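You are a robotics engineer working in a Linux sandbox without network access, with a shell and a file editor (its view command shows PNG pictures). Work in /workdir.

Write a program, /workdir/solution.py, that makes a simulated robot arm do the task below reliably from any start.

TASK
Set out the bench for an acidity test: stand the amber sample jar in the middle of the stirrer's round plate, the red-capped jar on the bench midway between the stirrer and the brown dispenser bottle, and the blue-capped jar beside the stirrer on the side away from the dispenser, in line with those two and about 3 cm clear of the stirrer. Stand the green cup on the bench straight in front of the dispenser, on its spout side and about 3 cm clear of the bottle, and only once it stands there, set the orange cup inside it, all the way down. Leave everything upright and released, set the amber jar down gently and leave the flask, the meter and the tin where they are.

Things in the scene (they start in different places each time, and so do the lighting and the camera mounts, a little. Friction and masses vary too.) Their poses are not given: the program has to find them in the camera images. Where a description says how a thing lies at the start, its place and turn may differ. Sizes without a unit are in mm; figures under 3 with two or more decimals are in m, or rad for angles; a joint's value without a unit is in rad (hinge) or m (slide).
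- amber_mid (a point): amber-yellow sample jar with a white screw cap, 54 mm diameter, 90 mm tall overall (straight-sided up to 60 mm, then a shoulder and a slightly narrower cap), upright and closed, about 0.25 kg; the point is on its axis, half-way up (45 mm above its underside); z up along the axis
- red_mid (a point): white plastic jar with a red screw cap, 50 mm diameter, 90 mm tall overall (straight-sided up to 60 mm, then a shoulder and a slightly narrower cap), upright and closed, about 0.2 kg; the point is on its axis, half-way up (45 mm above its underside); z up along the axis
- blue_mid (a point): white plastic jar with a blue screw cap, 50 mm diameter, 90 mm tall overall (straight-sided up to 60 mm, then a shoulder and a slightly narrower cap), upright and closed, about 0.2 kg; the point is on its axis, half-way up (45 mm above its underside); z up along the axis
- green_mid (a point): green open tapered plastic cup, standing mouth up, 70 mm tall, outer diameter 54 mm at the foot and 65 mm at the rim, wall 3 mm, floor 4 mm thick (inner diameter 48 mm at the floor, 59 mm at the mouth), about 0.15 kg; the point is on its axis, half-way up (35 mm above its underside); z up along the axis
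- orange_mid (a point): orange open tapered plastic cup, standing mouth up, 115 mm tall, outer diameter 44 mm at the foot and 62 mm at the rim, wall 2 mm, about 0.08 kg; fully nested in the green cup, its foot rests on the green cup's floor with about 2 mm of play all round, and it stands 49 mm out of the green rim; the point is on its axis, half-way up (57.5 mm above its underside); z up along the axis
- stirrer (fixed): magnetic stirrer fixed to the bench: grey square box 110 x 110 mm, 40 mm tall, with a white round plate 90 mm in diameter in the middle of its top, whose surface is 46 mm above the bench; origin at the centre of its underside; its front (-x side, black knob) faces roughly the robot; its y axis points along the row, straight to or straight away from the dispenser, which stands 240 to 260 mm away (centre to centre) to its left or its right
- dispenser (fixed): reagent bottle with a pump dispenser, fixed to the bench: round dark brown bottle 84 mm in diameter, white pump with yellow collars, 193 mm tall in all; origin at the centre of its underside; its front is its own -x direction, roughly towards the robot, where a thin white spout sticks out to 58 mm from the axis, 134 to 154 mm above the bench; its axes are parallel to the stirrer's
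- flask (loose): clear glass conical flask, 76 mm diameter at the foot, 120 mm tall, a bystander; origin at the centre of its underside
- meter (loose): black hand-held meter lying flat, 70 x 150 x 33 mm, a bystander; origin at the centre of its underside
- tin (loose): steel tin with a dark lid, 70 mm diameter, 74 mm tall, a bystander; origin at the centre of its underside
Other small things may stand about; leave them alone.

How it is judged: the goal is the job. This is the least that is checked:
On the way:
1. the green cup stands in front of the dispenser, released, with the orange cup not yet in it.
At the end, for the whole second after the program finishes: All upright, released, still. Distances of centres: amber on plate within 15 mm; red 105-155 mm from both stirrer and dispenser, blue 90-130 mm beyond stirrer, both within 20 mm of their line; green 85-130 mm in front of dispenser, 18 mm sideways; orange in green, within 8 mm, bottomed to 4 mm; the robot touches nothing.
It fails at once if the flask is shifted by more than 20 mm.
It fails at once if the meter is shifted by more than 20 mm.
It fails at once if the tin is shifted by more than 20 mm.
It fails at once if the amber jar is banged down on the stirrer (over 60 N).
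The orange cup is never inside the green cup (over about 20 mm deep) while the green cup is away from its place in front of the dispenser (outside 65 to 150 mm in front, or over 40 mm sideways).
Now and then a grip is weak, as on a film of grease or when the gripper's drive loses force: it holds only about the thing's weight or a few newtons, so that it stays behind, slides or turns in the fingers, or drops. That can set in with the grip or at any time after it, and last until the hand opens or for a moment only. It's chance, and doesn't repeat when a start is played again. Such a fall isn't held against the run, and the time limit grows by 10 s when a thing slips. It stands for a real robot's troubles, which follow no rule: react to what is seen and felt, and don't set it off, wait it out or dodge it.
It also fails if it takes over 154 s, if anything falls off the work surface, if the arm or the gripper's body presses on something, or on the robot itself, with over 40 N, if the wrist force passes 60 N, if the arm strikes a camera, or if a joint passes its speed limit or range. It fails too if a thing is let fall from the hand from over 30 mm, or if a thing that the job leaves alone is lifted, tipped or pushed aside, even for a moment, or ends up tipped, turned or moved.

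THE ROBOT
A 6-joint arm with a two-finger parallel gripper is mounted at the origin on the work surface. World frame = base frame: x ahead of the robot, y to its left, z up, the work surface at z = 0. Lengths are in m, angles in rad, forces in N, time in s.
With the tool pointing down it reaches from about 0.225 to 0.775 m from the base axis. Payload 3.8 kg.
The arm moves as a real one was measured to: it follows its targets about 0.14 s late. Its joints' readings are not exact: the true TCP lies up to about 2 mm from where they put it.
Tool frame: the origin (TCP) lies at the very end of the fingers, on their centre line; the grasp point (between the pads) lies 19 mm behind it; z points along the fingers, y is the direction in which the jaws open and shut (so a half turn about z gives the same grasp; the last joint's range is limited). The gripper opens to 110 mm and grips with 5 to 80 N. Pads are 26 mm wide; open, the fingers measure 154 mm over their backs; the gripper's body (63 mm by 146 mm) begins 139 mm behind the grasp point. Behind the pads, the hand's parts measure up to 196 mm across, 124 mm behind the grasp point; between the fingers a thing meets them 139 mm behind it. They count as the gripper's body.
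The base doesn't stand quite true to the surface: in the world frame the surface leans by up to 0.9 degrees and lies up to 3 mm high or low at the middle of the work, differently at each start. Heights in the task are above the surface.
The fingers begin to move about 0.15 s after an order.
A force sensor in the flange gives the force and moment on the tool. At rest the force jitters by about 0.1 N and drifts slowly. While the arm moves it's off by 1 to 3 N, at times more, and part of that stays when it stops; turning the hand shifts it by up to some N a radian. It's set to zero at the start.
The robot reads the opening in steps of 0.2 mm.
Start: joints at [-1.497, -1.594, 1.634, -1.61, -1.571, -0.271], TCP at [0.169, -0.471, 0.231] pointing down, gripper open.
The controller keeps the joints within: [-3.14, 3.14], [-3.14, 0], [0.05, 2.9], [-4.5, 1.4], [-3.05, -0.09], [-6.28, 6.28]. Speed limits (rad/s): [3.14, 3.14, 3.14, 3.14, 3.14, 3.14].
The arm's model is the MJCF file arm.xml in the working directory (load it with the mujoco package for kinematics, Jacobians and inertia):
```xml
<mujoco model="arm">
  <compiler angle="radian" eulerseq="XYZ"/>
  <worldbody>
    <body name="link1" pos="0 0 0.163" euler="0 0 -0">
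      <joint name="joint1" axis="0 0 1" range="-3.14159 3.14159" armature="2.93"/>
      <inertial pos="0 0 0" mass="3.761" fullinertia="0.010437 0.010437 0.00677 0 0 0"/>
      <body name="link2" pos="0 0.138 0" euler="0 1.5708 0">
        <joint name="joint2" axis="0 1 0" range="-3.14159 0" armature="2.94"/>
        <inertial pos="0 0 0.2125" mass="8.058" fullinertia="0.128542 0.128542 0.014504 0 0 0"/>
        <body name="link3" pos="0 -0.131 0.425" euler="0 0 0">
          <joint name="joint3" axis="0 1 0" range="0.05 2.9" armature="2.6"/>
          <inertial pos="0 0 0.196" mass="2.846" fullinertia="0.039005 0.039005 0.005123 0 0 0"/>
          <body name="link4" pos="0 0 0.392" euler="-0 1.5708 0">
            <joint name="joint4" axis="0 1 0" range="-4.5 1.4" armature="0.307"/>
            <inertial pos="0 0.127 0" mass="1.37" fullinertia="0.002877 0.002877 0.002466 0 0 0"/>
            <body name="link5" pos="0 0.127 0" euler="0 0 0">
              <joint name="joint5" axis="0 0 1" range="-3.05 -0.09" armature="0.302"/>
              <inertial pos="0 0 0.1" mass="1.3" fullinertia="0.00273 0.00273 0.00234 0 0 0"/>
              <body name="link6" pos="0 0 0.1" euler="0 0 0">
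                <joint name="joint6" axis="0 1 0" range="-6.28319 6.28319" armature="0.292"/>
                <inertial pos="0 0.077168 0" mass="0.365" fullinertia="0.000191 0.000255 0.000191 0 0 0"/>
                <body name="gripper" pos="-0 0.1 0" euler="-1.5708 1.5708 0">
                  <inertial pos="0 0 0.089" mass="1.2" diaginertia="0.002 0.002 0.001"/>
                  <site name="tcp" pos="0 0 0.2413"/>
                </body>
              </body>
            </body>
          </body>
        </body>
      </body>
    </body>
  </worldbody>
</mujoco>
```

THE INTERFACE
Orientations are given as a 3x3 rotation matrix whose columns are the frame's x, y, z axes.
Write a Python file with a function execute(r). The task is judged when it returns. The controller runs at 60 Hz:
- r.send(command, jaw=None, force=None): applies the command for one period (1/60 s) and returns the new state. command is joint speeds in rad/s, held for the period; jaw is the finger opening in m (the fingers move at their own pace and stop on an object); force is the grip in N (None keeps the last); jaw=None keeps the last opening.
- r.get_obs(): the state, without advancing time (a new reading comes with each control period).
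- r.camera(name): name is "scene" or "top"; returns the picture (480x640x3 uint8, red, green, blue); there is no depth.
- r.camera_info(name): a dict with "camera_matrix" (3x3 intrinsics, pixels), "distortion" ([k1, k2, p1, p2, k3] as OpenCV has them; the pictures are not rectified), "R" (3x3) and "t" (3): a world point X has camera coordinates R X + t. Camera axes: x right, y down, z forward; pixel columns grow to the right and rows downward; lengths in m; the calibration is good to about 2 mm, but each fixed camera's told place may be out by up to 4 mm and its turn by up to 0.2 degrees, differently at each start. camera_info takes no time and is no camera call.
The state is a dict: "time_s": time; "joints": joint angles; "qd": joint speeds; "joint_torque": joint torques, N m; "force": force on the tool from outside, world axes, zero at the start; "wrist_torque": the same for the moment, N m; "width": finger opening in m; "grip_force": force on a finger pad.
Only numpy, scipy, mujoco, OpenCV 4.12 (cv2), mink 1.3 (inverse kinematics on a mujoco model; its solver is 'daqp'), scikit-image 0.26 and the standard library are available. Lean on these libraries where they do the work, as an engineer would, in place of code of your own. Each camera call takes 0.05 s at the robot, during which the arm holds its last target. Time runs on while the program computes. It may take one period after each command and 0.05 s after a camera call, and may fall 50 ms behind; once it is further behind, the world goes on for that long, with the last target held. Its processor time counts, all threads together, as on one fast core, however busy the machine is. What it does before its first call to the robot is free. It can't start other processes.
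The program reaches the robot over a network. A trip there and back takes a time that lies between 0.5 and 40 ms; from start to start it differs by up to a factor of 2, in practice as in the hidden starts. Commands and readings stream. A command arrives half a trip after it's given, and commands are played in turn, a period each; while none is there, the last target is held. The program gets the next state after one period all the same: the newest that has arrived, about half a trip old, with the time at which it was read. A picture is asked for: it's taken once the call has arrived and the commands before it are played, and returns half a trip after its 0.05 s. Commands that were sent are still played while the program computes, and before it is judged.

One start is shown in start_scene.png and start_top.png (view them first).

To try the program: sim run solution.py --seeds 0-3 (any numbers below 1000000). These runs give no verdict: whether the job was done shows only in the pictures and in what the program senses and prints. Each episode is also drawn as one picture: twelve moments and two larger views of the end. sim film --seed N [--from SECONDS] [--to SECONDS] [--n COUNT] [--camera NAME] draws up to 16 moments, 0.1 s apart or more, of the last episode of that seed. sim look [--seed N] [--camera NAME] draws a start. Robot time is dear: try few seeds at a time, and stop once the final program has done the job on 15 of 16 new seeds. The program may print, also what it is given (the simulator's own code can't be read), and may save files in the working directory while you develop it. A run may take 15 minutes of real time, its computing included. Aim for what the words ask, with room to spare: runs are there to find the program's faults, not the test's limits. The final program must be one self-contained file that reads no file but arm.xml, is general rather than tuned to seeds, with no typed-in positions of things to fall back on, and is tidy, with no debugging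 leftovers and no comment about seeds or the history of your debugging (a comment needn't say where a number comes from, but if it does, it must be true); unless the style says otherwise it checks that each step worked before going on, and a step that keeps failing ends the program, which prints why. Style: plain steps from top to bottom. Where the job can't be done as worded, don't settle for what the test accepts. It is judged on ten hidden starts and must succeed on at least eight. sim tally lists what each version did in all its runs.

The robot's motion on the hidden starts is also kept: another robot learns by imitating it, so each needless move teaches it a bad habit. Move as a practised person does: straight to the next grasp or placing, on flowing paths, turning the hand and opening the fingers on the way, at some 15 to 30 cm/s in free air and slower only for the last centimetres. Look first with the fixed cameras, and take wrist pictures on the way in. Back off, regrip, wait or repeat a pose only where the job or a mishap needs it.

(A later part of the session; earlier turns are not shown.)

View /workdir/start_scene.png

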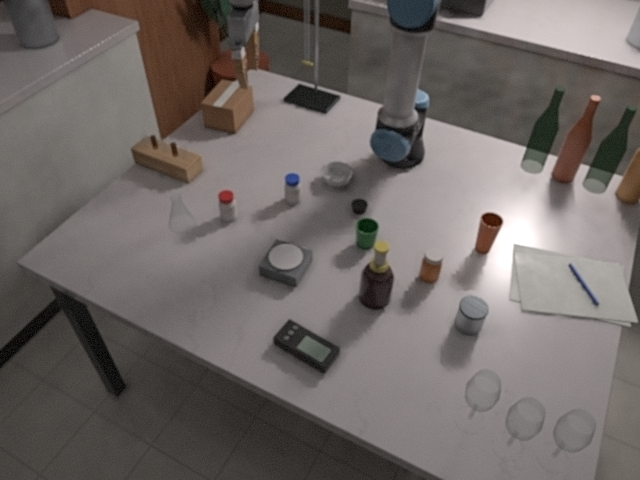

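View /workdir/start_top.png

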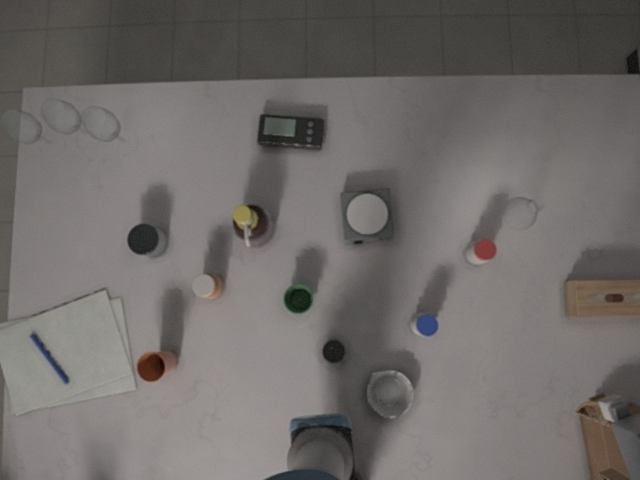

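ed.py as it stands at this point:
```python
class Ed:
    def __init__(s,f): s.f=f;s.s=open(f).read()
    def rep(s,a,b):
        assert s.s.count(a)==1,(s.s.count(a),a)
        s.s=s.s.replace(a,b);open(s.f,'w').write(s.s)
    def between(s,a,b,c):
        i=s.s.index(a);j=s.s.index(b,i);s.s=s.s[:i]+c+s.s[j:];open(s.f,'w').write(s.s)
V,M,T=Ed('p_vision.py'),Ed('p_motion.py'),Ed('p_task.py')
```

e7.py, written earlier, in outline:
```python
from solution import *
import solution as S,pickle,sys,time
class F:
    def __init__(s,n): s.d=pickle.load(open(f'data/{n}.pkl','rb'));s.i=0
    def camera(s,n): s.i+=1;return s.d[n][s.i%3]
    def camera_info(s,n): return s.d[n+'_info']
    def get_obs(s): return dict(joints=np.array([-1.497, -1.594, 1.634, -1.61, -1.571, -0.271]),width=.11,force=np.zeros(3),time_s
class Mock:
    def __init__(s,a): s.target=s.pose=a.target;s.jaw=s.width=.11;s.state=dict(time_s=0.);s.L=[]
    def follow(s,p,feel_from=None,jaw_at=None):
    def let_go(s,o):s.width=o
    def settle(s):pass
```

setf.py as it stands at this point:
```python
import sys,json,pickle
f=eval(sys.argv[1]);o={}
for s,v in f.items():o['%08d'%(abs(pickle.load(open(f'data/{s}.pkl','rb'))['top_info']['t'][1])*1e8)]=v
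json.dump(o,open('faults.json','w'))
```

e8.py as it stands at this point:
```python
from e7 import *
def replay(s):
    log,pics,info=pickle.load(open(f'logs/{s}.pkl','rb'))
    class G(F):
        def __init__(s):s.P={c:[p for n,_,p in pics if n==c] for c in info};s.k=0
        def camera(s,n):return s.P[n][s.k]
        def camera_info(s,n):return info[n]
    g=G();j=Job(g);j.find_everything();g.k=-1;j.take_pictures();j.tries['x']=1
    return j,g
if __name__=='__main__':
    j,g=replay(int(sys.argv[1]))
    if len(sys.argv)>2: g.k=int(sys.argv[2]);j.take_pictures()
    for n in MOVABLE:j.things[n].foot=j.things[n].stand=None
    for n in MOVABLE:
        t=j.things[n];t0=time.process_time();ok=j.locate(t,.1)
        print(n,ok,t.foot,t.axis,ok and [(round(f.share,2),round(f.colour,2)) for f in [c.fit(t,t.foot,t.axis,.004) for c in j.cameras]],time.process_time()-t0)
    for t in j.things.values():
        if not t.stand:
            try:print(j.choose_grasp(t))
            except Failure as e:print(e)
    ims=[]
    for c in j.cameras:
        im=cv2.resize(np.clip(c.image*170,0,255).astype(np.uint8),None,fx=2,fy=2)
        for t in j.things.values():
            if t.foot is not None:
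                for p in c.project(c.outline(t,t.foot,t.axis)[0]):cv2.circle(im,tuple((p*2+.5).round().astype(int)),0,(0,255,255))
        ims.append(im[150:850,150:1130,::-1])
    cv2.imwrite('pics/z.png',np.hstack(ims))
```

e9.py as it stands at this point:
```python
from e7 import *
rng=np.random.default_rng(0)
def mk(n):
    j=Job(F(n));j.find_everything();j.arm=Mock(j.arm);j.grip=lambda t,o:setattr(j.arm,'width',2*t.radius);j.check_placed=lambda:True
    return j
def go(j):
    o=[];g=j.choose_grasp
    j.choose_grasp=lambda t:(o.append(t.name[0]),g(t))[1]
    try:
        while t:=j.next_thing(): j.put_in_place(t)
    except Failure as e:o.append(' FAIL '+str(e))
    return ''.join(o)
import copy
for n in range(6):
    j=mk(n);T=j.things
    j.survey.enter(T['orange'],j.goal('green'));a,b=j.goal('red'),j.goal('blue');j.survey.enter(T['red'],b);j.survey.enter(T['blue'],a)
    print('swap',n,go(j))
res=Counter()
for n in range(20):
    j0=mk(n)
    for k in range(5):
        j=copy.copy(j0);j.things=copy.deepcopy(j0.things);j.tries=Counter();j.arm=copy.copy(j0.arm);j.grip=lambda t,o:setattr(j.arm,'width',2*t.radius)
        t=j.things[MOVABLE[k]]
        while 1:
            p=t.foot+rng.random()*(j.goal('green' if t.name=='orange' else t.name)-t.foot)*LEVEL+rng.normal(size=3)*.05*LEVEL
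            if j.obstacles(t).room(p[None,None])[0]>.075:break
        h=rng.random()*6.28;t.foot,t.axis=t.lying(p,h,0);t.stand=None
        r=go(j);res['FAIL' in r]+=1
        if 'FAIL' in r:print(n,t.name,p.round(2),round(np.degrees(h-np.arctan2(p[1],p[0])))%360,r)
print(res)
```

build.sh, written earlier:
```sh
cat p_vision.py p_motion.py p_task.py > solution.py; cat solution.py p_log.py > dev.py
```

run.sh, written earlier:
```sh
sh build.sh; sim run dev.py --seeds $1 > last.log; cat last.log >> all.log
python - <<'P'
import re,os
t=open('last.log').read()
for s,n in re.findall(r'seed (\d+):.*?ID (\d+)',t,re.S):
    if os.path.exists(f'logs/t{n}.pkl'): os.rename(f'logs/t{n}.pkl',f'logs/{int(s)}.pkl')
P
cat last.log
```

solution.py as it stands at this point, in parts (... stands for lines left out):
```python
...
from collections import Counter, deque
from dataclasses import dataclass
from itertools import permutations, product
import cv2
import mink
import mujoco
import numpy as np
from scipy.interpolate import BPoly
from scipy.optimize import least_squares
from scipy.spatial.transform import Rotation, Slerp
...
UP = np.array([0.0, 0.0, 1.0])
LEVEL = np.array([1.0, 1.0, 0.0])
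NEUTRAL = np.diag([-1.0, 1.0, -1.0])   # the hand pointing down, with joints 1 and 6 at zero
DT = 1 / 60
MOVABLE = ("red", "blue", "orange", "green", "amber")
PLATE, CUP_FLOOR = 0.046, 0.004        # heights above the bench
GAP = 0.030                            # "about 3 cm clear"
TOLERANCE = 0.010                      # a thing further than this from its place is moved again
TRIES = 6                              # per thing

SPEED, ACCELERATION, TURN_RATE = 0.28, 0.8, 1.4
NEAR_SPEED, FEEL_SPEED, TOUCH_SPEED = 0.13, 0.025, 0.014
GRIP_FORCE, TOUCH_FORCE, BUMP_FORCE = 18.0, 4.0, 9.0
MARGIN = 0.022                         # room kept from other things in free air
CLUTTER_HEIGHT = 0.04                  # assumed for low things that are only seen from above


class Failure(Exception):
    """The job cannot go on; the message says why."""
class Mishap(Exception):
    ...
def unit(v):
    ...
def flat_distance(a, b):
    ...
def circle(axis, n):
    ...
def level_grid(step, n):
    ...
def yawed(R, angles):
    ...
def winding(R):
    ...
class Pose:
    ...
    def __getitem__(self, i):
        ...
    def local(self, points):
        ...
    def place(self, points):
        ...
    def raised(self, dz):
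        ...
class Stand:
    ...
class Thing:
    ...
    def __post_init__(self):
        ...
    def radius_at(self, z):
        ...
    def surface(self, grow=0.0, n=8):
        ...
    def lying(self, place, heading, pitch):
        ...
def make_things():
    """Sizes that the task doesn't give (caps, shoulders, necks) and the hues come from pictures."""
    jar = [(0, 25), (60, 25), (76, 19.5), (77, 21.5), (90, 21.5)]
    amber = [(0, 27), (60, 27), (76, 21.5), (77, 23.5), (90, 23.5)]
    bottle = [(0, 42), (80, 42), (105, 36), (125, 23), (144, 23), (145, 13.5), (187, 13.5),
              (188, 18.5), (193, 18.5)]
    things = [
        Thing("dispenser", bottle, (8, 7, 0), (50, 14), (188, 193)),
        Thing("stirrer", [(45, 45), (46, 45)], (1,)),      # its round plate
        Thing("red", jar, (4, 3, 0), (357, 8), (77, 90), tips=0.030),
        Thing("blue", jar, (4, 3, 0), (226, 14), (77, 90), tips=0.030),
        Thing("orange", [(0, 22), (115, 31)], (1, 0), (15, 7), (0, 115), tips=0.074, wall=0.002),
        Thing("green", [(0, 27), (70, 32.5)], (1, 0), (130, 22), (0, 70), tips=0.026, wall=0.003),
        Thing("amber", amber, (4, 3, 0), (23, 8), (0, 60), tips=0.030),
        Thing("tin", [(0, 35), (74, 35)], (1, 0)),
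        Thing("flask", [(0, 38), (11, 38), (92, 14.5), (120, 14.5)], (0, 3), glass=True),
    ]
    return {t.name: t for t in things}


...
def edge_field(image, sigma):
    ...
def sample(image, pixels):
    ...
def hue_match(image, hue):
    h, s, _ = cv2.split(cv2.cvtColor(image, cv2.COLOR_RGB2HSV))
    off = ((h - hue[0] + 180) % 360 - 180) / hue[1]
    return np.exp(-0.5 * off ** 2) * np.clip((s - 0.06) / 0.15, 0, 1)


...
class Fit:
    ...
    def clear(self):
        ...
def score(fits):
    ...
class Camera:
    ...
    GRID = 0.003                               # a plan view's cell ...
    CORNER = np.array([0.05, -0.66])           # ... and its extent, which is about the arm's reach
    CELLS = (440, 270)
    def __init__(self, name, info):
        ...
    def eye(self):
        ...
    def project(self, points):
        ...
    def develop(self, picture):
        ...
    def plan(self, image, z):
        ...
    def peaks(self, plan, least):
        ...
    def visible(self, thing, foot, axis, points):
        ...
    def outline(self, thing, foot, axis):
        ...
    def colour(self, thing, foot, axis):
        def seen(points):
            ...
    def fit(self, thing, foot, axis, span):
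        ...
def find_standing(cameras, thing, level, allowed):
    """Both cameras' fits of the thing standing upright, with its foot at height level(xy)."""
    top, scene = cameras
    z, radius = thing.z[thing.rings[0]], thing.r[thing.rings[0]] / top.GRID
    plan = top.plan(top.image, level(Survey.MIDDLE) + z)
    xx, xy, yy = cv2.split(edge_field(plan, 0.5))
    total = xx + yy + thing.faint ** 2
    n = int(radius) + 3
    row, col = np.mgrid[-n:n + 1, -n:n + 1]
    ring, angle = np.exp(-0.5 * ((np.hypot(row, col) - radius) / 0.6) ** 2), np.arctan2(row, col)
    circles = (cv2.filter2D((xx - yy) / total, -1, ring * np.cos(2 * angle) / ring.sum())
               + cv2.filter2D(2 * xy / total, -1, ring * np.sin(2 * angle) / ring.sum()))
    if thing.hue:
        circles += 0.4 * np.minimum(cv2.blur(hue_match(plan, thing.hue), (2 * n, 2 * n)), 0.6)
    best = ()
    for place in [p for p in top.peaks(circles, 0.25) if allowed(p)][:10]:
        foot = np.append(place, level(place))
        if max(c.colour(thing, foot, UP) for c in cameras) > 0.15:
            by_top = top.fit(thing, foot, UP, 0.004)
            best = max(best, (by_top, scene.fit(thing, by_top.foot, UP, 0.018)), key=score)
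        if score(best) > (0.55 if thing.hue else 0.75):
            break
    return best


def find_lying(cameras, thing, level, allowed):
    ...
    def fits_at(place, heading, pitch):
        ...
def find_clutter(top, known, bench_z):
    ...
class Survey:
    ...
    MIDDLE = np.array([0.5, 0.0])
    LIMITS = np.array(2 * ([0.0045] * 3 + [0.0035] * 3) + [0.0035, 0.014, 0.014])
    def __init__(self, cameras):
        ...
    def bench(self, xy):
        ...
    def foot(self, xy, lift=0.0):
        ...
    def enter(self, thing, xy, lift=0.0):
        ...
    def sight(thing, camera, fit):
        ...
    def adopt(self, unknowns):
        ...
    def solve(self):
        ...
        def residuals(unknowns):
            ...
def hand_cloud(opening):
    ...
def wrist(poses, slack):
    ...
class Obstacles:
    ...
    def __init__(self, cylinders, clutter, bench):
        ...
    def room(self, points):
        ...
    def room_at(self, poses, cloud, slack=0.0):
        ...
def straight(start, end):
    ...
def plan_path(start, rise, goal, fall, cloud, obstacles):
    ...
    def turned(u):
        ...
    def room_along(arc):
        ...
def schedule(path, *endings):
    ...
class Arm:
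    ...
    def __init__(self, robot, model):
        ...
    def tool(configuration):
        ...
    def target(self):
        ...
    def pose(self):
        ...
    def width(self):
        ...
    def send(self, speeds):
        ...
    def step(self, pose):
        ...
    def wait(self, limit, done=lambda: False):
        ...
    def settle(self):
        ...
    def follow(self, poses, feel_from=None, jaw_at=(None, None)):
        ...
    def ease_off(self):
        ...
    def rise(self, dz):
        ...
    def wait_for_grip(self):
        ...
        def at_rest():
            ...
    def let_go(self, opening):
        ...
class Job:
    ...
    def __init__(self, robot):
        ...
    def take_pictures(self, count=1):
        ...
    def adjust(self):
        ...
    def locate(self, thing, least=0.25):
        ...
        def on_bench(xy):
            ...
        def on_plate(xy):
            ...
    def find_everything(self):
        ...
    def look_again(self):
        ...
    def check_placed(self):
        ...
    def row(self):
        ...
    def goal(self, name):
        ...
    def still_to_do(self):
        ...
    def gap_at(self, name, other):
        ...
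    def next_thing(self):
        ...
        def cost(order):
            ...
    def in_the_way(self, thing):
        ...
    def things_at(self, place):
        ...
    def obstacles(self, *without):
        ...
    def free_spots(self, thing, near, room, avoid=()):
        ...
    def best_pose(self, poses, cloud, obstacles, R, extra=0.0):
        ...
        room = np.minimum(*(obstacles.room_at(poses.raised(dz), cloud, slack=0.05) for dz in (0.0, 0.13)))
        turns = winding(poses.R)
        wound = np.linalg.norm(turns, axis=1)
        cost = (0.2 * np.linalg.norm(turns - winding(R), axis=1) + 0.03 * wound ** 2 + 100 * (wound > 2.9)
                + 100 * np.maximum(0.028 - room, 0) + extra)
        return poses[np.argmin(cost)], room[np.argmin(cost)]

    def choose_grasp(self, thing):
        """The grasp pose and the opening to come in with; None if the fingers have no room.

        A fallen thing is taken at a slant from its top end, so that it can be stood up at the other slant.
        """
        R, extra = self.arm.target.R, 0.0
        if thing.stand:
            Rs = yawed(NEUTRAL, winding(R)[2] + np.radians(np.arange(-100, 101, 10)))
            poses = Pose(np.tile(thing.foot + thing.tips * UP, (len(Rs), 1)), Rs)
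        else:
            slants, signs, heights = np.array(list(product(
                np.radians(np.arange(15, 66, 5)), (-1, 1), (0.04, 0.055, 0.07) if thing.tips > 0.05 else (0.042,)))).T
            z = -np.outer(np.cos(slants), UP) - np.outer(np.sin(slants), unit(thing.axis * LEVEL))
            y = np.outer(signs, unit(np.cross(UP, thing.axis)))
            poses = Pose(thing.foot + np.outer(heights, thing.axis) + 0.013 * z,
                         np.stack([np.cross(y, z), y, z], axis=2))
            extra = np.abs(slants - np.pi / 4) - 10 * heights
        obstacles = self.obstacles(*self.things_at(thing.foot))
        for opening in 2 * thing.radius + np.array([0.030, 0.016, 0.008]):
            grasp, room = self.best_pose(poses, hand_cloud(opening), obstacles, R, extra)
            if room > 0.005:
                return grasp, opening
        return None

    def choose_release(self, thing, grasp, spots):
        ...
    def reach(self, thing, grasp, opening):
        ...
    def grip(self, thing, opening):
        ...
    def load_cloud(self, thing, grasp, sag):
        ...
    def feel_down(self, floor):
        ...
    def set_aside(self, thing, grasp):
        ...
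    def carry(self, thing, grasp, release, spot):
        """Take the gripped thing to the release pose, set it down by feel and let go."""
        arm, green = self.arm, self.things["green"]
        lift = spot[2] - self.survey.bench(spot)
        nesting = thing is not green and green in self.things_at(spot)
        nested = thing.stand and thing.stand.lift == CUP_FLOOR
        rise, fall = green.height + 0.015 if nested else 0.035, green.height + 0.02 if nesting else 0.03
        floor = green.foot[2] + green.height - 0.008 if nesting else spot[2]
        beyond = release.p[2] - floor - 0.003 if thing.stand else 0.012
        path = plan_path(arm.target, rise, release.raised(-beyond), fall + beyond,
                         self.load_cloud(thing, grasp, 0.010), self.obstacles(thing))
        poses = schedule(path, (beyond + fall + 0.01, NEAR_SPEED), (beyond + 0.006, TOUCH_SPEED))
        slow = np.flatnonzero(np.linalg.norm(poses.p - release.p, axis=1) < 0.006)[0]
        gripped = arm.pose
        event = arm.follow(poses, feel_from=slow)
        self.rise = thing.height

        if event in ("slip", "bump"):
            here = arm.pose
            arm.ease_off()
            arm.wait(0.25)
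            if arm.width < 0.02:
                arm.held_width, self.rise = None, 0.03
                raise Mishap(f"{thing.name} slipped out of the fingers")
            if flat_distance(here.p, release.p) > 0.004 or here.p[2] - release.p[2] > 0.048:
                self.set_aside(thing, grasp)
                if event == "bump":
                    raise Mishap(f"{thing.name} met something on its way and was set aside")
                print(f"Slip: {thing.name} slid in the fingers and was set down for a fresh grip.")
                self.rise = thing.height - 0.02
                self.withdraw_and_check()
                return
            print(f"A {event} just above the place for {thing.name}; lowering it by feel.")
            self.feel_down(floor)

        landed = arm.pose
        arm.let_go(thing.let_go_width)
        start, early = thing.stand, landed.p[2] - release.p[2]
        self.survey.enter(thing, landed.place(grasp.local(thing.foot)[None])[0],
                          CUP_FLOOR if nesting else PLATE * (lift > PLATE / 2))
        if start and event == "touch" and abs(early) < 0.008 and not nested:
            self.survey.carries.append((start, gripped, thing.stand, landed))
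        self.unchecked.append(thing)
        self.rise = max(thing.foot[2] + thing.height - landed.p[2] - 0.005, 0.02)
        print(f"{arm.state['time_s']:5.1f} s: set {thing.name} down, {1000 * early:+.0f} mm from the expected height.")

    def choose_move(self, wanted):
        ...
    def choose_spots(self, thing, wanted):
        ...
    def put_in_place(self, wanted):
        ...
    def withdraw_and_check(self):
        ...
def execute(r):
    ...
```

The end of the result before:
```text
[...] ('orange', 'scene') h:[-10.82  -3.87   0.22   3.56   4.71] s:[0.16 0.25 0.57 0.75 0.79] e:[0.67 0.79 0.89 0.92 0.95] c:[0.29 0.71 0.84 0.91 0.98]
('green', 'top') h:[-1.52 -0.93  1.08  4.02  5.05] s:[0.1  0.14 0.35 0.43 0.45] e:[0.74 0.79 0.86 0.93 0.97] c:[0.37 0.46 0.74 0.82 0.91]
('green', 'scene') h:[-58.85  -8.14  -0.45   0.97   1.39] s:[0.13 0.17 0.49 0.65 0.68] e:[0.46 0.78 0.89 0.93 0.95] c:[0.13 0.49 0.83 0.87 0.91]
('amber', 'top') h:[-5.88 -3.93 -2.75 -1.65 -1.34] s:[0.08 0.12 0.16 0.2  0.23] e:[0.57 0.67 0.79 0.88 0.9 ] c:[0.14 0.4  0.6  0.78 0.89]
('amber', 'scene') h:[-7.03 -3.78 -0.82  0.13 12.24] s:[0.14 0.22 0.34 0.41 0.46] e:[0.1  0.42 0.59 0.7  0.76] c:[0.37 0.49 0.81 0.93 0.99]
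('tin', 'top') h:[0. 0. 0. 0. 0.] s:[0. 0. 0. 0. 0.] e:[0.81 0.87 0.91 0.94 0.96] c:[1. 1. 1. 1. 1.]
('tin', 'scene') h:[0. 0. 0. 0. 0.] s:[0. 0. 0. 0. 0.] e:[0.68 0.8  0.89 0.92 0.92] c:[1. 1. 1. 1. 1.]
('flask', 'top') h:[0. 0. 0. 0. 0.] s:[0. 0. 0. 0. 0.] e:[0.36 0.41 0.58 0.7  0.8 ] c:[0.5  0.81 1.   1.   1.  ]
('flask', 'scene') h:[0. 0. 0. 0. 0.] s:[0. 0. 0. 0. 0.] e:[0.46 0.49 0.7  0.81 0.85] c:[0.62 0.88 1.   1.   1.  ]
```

```bash
cd /workdir; python - <<'E'
from ed import *
V.rep("(23, 8), (0, 60)","(21, 8), (0, 60)");V.rep("(357, 8)","(359, 8)");V.rep("(s - 0.06) / 0.15","(s - 0.05) / 0.11")
E
sh build.sh; cat > e12.py <<'E'
from e7 import *
import solution
fs=solution.find_standing
R={}
for n in range(40):
    j=Job(F(n));j.find_everything()
    assert max(flat_distance(t.foot,out[n][k][0]) for k,t in j.things.items())<.009
    done=[]
    for t in j.things.values():
        ok=lambda xy,t=t:.2<np.hypot(*xy)<.85 and all(flat_distance(xy,o.foot)>o.radius+.01 for o in done)
        if t.name=='stirrer':ok=lambda xy:abs(flat_distance(xy,done[0].foot)-.25)<.025
        a=fs(j.cameras,t,j.survey.bench,ok);b=fs(j.cameras,t,j.survey.bench,lambda xy:ok(xy) and flat_distance(xy,t.foot)>.012)
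        R.setdefault(t.name,[]).append((score(a),score(b)));done.append(t)
for k,v in R.items():v=np.array(v);print(k,np.sort(v[:,0])[:3].round(2),np.sort(v[:,1])[-3:].round(2),np.sort(v[:,0]-v[:,1])[:3].round(2))
E
python e12.py; python setf.py "{20:['drop',1,65,20],22:['drop',2,3,16],23:['drop',3,50,20]}"; sh run.sh 20; sh run.sh 22-23
```

```text
dispenser [0.49 0.6  0.61] [0.2  0.22 0.29] [0.31 0.36 0.42]
stirrer [0.91 0.92 0.93] [0.58 0.59 0.76] [0.19 0.38 0.39]
red [0.66 0.69 0.7 ] [0.44 0.45 0.53] [0.19 0.27 0.33]
blue [0.58 0.68 0.68] [0.22 0.24 0.24] [0.44 0.51 0.52]
orange [0.63 0.64 0.68] [0.49 0.55 0.57] [0.22 0.26 0.32]
green [0.51 0.55 0.58] [0.25 0.26 0.29] [0.43 0.44 0.46]
amber [0.43 0.43 0.46] [0.22 0.35 0.36] [0.26 0.3  0.31]
tin [0.79 0.8  0.81] [0.63 0.64 0.7 ] [0.22 0.23 0.25]
flask [0.39 0.42 0.44] [0.33 0.33 0.34] [0.09 0.13 0.13]
seed 20: ran (18.33 s, 2.64 s of it while the program computed)
  peaks (forces smoothed over 0.04 s; joint_speed as a share of its limit): {'wrist_N': 10.79, 'joint_speed': 0.29}
  printed:
    INJECT 4.4917
    Looking again: green slipped out of the fingers.
     17.0 s: set amber down, +1 mm from the expected height.
    Stopped: no room to grip green.
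    ID 57189899
seed 20 drawn, picture: /workdir/pics/film_66_20.png
1 run
seed 22: ran (34.48 s, 0.6 s of it while the program computed)
  peaks (forces smoothed over 0.04 s; joint_speed as a share of its limit): {'wrist_N': 50.78, 'joint_speed': 0.49}
  printed:
    Slip: amber slid in the fingers and was set down for a fresh grip.
    INJECT 7.4333
     10.3 s: set amber down, +20 mm from the expected height.
     15.6 s: set blue down, +0 mm from the expected height.
     20.6 s: set red down, +0 mm from the expected height.
     26.2 s: set green down, +1 mm from the expected height.
     32.0 s: set orange down, +1 mm from the expected height.
    Done: everything stands in its place.
    ID 57957184
seed 23: ran (20.92 s, 1.75 s of it while the program computed)
  peaks (forces smoothed over 0.04 s; joint_speed as a share of its limit): {'wrist_N': 10.37, 'joint_speed': 0.53}
  printed:
      6.3 s: set red down, -0 mm from the expected height.
     10.7 s: set green down, +0 mm from the expected height.
    INJECT 13.9167
    Looking again: amber slipped out of the fingers.
    Stopped: no room to grip amber.
    ID 56637732
seed 22 drawn, picture: /workdir/pics/film_68_22.png
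seed 23 drawn, picture: /workdir/pics/film_68_23.png
2 run
```

```bash
cd /workdir; python e8.py 20 | cut -c1-120; cp pics/z.png pics/a.png; python e8.py 23 | cut -c1-120; python -c "
import cv2,numpy as np
cv2.imwrite('pics/z.png',np.vstack([cv2.imread('pics/a.png'),cv2.imread('pics/z.png')]))"
```

View /workdir/pics/z.png

```text
red True [ 0.5166      0.2126     -0.00292338] [0. 0. 1.] [(np.float64(0.86), np.float32(1.0)), (np.float64(0.72), np.fl
blue True [ 0.3944      0.1808     -0.00275012] [0. 0. 1.] [(np.float64(0.84), np.float32(0.99)), (np.float64(0.75), np.
orange True [ 0.3726     -0.3208      0.00384141] [0. 0. 1.] [(np.float64(0.8), np.float32(0.86)), (np.float64(0.91), np
green True [ 0.57386985 -0.03914761  0.02717141] [0.7408615  0.66707469 0.07833002] [(np.float64(0.63), np.float32(0.96)
amber True [ 4.6780000e-01 -4.5400000e-02  3.9089239e-04] [0. 0. 1.] [(np.float64(0.72), np.float32(0.63)), (np.float64(
None
red True [ 0.6414     -0.0918      0.00161016] [0. 0. 1.] [(np.float64(0.87), np.float32(0.97)), (np.float64(0.77), np.f
blue True [ 0.5064      0.2472     -0.00167636] [0. 0. 1.] [(np.float64(0.81), np.float32(1.0)), (np.float64(0.81), np.f
orange True [ 0.4378      0.2962     -0.00239873] [0. 0. 1.] [(np.float64(0.84), np.float32(0.84)), (np.float64(0.88), n
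green True [ 0.4872     -0.1436      0.00123144] [0. 0. 1.] [(np.float64(0.97), np.float32(0.77)), (np.float64(0.89), np
amber True [ 0.63589434 -0.38327392  0.03050384] [-0.74314483  0.66913061  0.        ] [(np.float64(0.56), np.float32(0.
None
```

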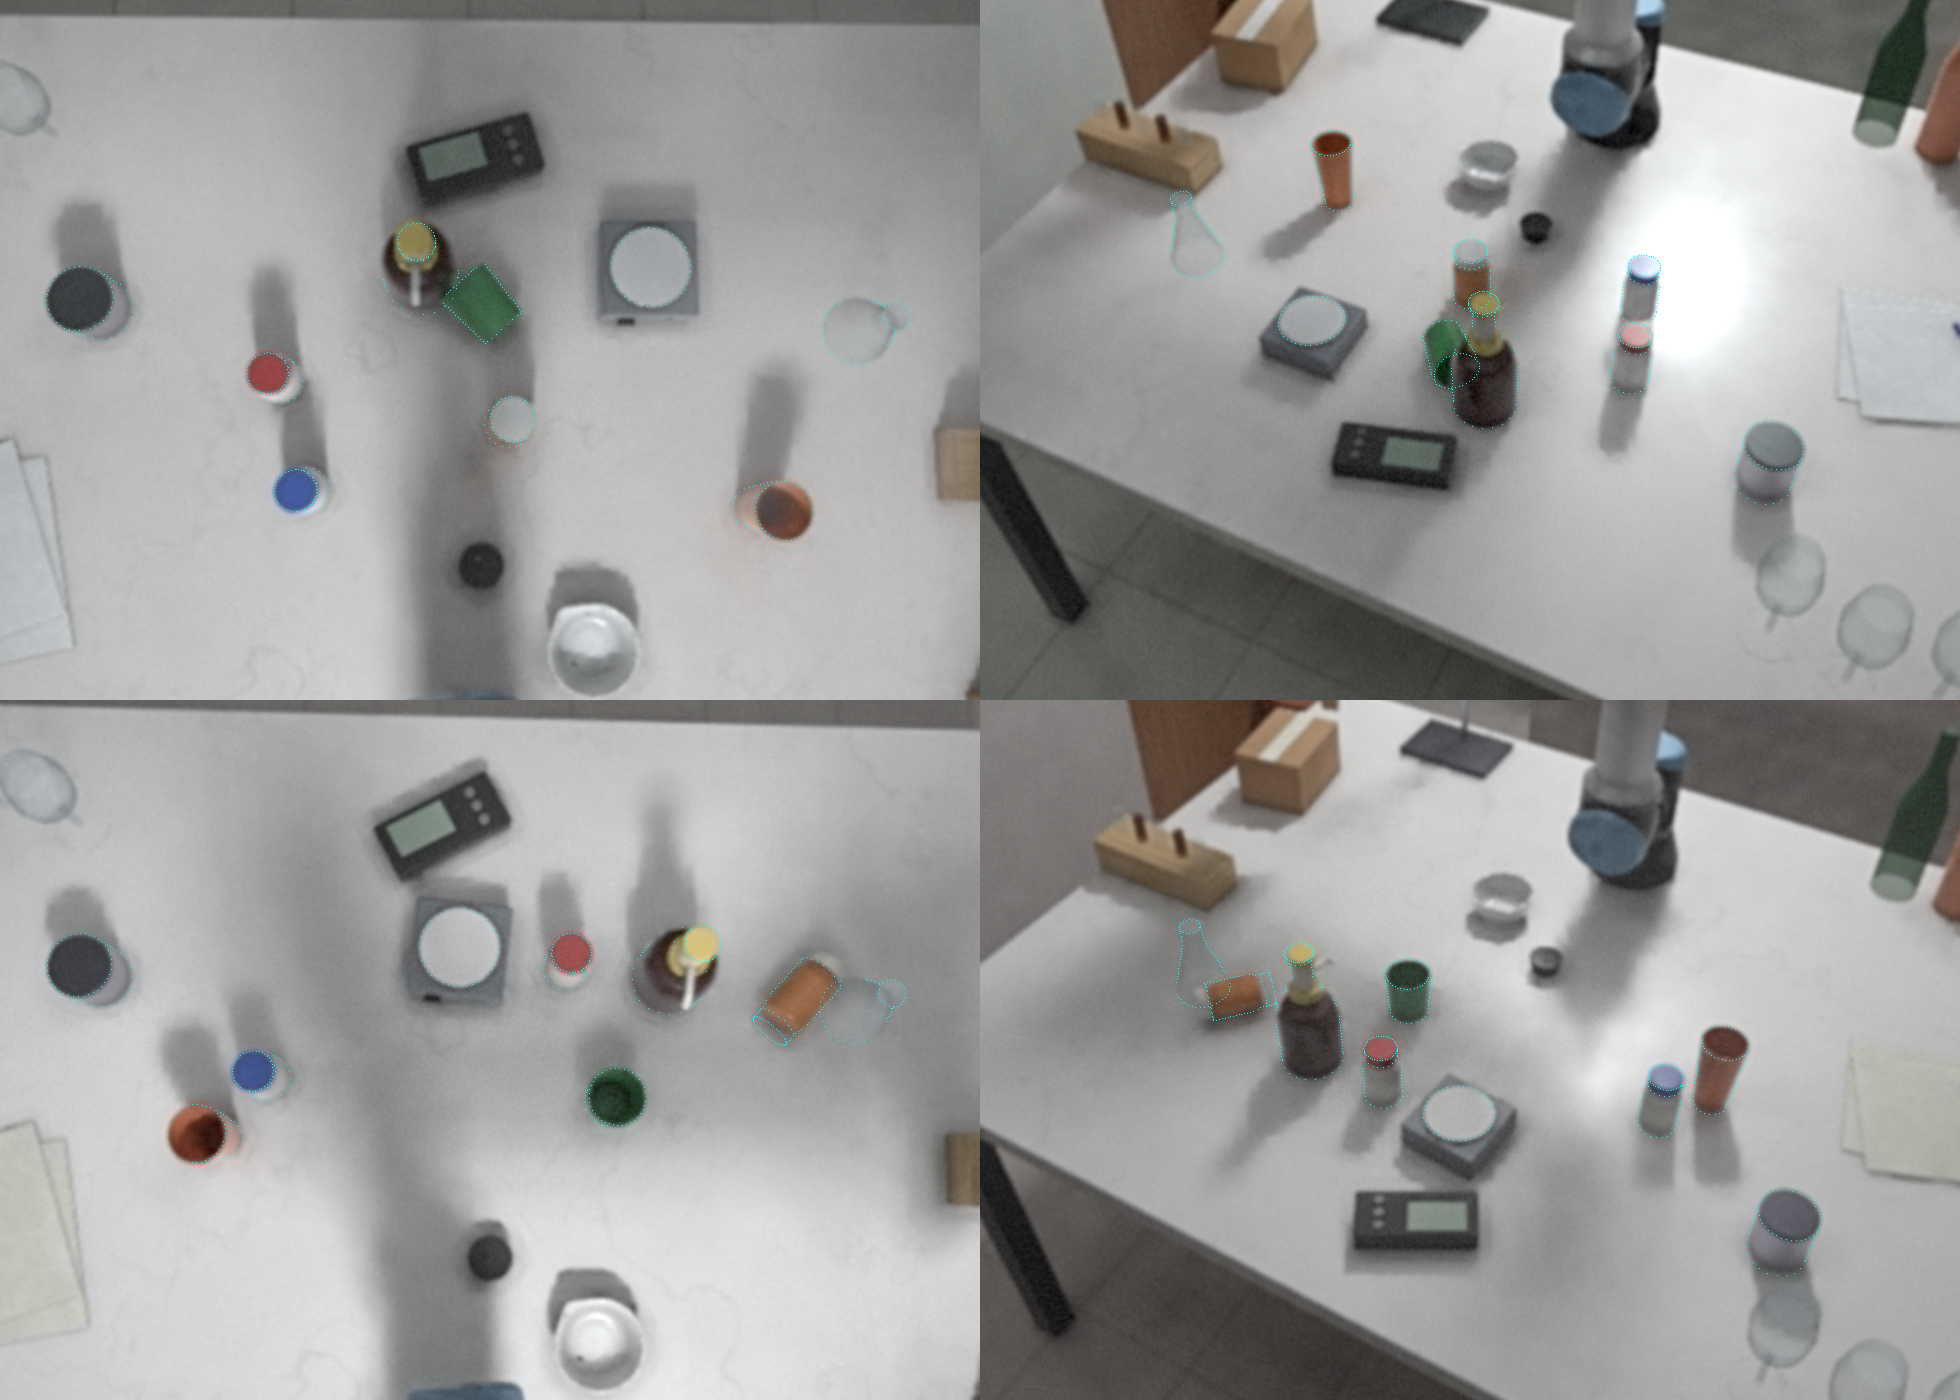

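```bash
cd /workdir; python - <<'E'
from ed import *
V.rep("= 18.0, 4.0, 9.0","= 13.0, 4.0, 8.0")
V.rep("(0.55 if thing.hue else 0.75)","(0.62 if thing.hue else 0.82)")
V.rep("(21, 8), (0, 60)","(21, 8), (0, 76)")
T.between("    def choose_grasp","    # Acting",'''    def grasps(self, thing):
        """Stacks of grasp poses with a cost for each, the better kind first.

        A fallen thing is taken at a slant from its top end, so that it can be stood up at the other slant.
        Failing that, it is taken in any way that lets it be laid down in the open.
        """
        if thing.stand:
            Rs = yawed(NEUTRAL, winding(self.arm.target.R)[2] + np.radians(np.arange(-100, 101, 10)))
            yield Pose(np.tile(thing.foot + thing.tips * UP, (len(Rs), 1)), Rs), 0.0
            return
        middle = thing.height * np.array([0.45, 0.6] if thing.wall else [0.45])
        for slants, heights in ((np.arange(15, 66, 5), middle), (np.arange(-40, 1, 10), (0.015, 0.03, 0.05))):
            slant, sign, height = np.array(list(product(np.radians(slants), (-1, 1), heights))).T
            z = -np.outer(np.cos(slant), UP) - np.outer(np.sin(slant), unit(thing.axis * LEVEL))
            y = np.outer(sign, unit(np.cross(UP, thing.axis)))
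            points = thing.foot + np.outer(height, thing.axis) + 0.013 * z
            yield Pose(points, np.stack([np.cross(y, z), y, z], axis=2)), np.abs(slant - np.pi / 4) - 10 * height

    def choose_grasp(self, thing):
        """The grasp pose and the opening to come in with; None if the fingers have no room."""
        obstacles = self.obstacles(*self.things_at(thing.foot))
        for (poses, extra), spare in product(self.grasps(thing), (0.030, 0.016, 0.008)):
            opening = 2 * thing.radius + spare
            grasp, room = self.best_pose(poses, hand_cloud(opening), obstacles, self.arm.target.R, extra)
            if room > 0.005:
                return grasp, opening
        return None

    def choose_release(self, thing, grasp, spots):
        """The pose that puts the gripped thing on the first of the spots where the hand has room."""
        turns, hand = np.radians(np.arange(-120, 121, 10)), hand_cloud(thing.let_go_width)
        if grasp.R[:, 2] @ thing.axis < -0.2:
            Rs = yawed(Rotation.align_vectors([UP], [thing.axis])[0].as_matrix() @ grasp.R, turns)
            for spot in spots:
                poses = Pose(spot - Rs @ grasp.local(thing.foot), Rs)
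                release, room = self.best_pose(poses, hand, self.obstacles(thing, *self.things_at(spot)), grasp.R)
                if room > (0.0 if thing.stand else 0.012):
                    return release, spot
        if not thing.stand:
            # It stays on its side, in the open and crosswise to the arm, to be stood up from there.
            Rs, height = yawed(grasp.R, turns), grasp.p[2] - self.survey.bench(grasp.p)
            for spot in self.free_spots(thing, thing.foot, 0.07):
                poses = Pose(np.tile(spot + height * UP, (len(Rs), 1)), Rs)
                lengthwise = np.abs(Rs @ (thing.axis @ grasp.R) @ unit(spot))
                release, room = self.best_pose(poses, hand, self.obstacles(thing), grasp.R, lengthwise)
                if room > 0.012:
                    return release, spot
        raise Failure(f"no room to set {thing.name} down")

''')
T.rep('''        if event in ("slip", "bump"):
''','''        if event in ("slip", "bump") or event == "touch" and arm.pose.p[2] > release.p[2] + 0.008:
''')
T.rep('''print(f"A {event} just above the place for {thing.name}; lowering it by feel.")''','''print(f"Early {event} with {thing.name} just above its place; lowering it by feel.")''')
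E
sh build.sh; OMP_NUM_THREADS=1 python e9.py | tail -3; python e8.py 20 | tail -3;cat > e13.py <<'E'
from e8 import *
j,g=replay(23);t=j.things['amber'];p=np.array([.612,-.361,.003])
for h in list(range(126,150,4))+list(range(306,330,4)):
    f,a=t.lying(p,np.radians(h),0);A=j.cameras[0].fit(t,f,a,.014);B=j.cameras[1].fit(t,A.foot,a,.002)
    print(h,A.foot.round(3),np.round([A.share,A.colour,B.share,B.colour,score((A,B))],2))
im=j.cameras[0].image;u=j.cameras[0].project(p).astype(int);im2=j.cameras[1].image;v=j.cameras[1].project(p).astype(int)
cv2.imwrite('pics/z.png',cv2.resize(np.clip(np.hstack([im[u[1]-45:u[1]+35,u[0]-35:u[0]+45],im2[v[1]-45:v[1]+35,v[0]-40:v[0]+40]])*170,0,255)[...,::-1],None,fx=8,fy=8,interpolation=cv2.INTER_CUBIC))
E
python e13.py
```

View /workdir/pics/z.png

```text
swap 4 ogoabrb
swap 5 oabrbgo
Counter({False: 100})
(Pose(p=array([ 0.58666036, -0.02763098,  0.01554386]), R=array([[-0.73185479, -0.66913061,  0.12904574],
       [-0.65896501,  0.74314483,  0.11619331],
       [-0.17364818,  0.        , -0.98480775]])), np.float64(0.095))
126 [ 0.629 -0.39   0.03 ] [0.4  0.82 0.41 0.96 0.38]
130 [ 0.632 -0.388  0.03 ] [0.47 0.85 0.47 0.96 0.45]
134 [ 0.634 -0.386  0.03 ] [0.53 0.89 0.54 0.96 0.52]
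138 [ 0.636 -0.383  0.03 ] [0.56 0.92 0.55 0.97 0.54]
142 [ 0.638 -0.381  0.03 ] [0.57 0.91 0.49 0.96 0.51]
146 [ 0.64 -0.38  0.03] [0.51 0.9  0.41 0.96 0.44]
306 [ 0.58  -0.316  0.03 ] [0.44 0.83 0.31 0.84 0.35]
310 [ 0.575 -0.32   0.03 ] [0.53 0.9  0.34 0.87 0.41]
314 [ 0.573 -0.322  0.03 ] [0.61 0.92 0.38 0.06 0.35]
318 [ 0.571 -0.325  0.03 ] [0.68 0.94 0.45 0.08 0.4 ]
322 [ 0.568 -0.328  0.03 ] [0.67 0.94 0.43 0.07 0.39]
326 [ 0.566 -0.33   0.03 ] [0.59 0.91 0.36 0.07 0.33]
[ WARN:0@2.419] global loadsave.cpp:1063 imwrite_ Unsupported depth image for selected encoder is fallbacked to CV_8U.
```

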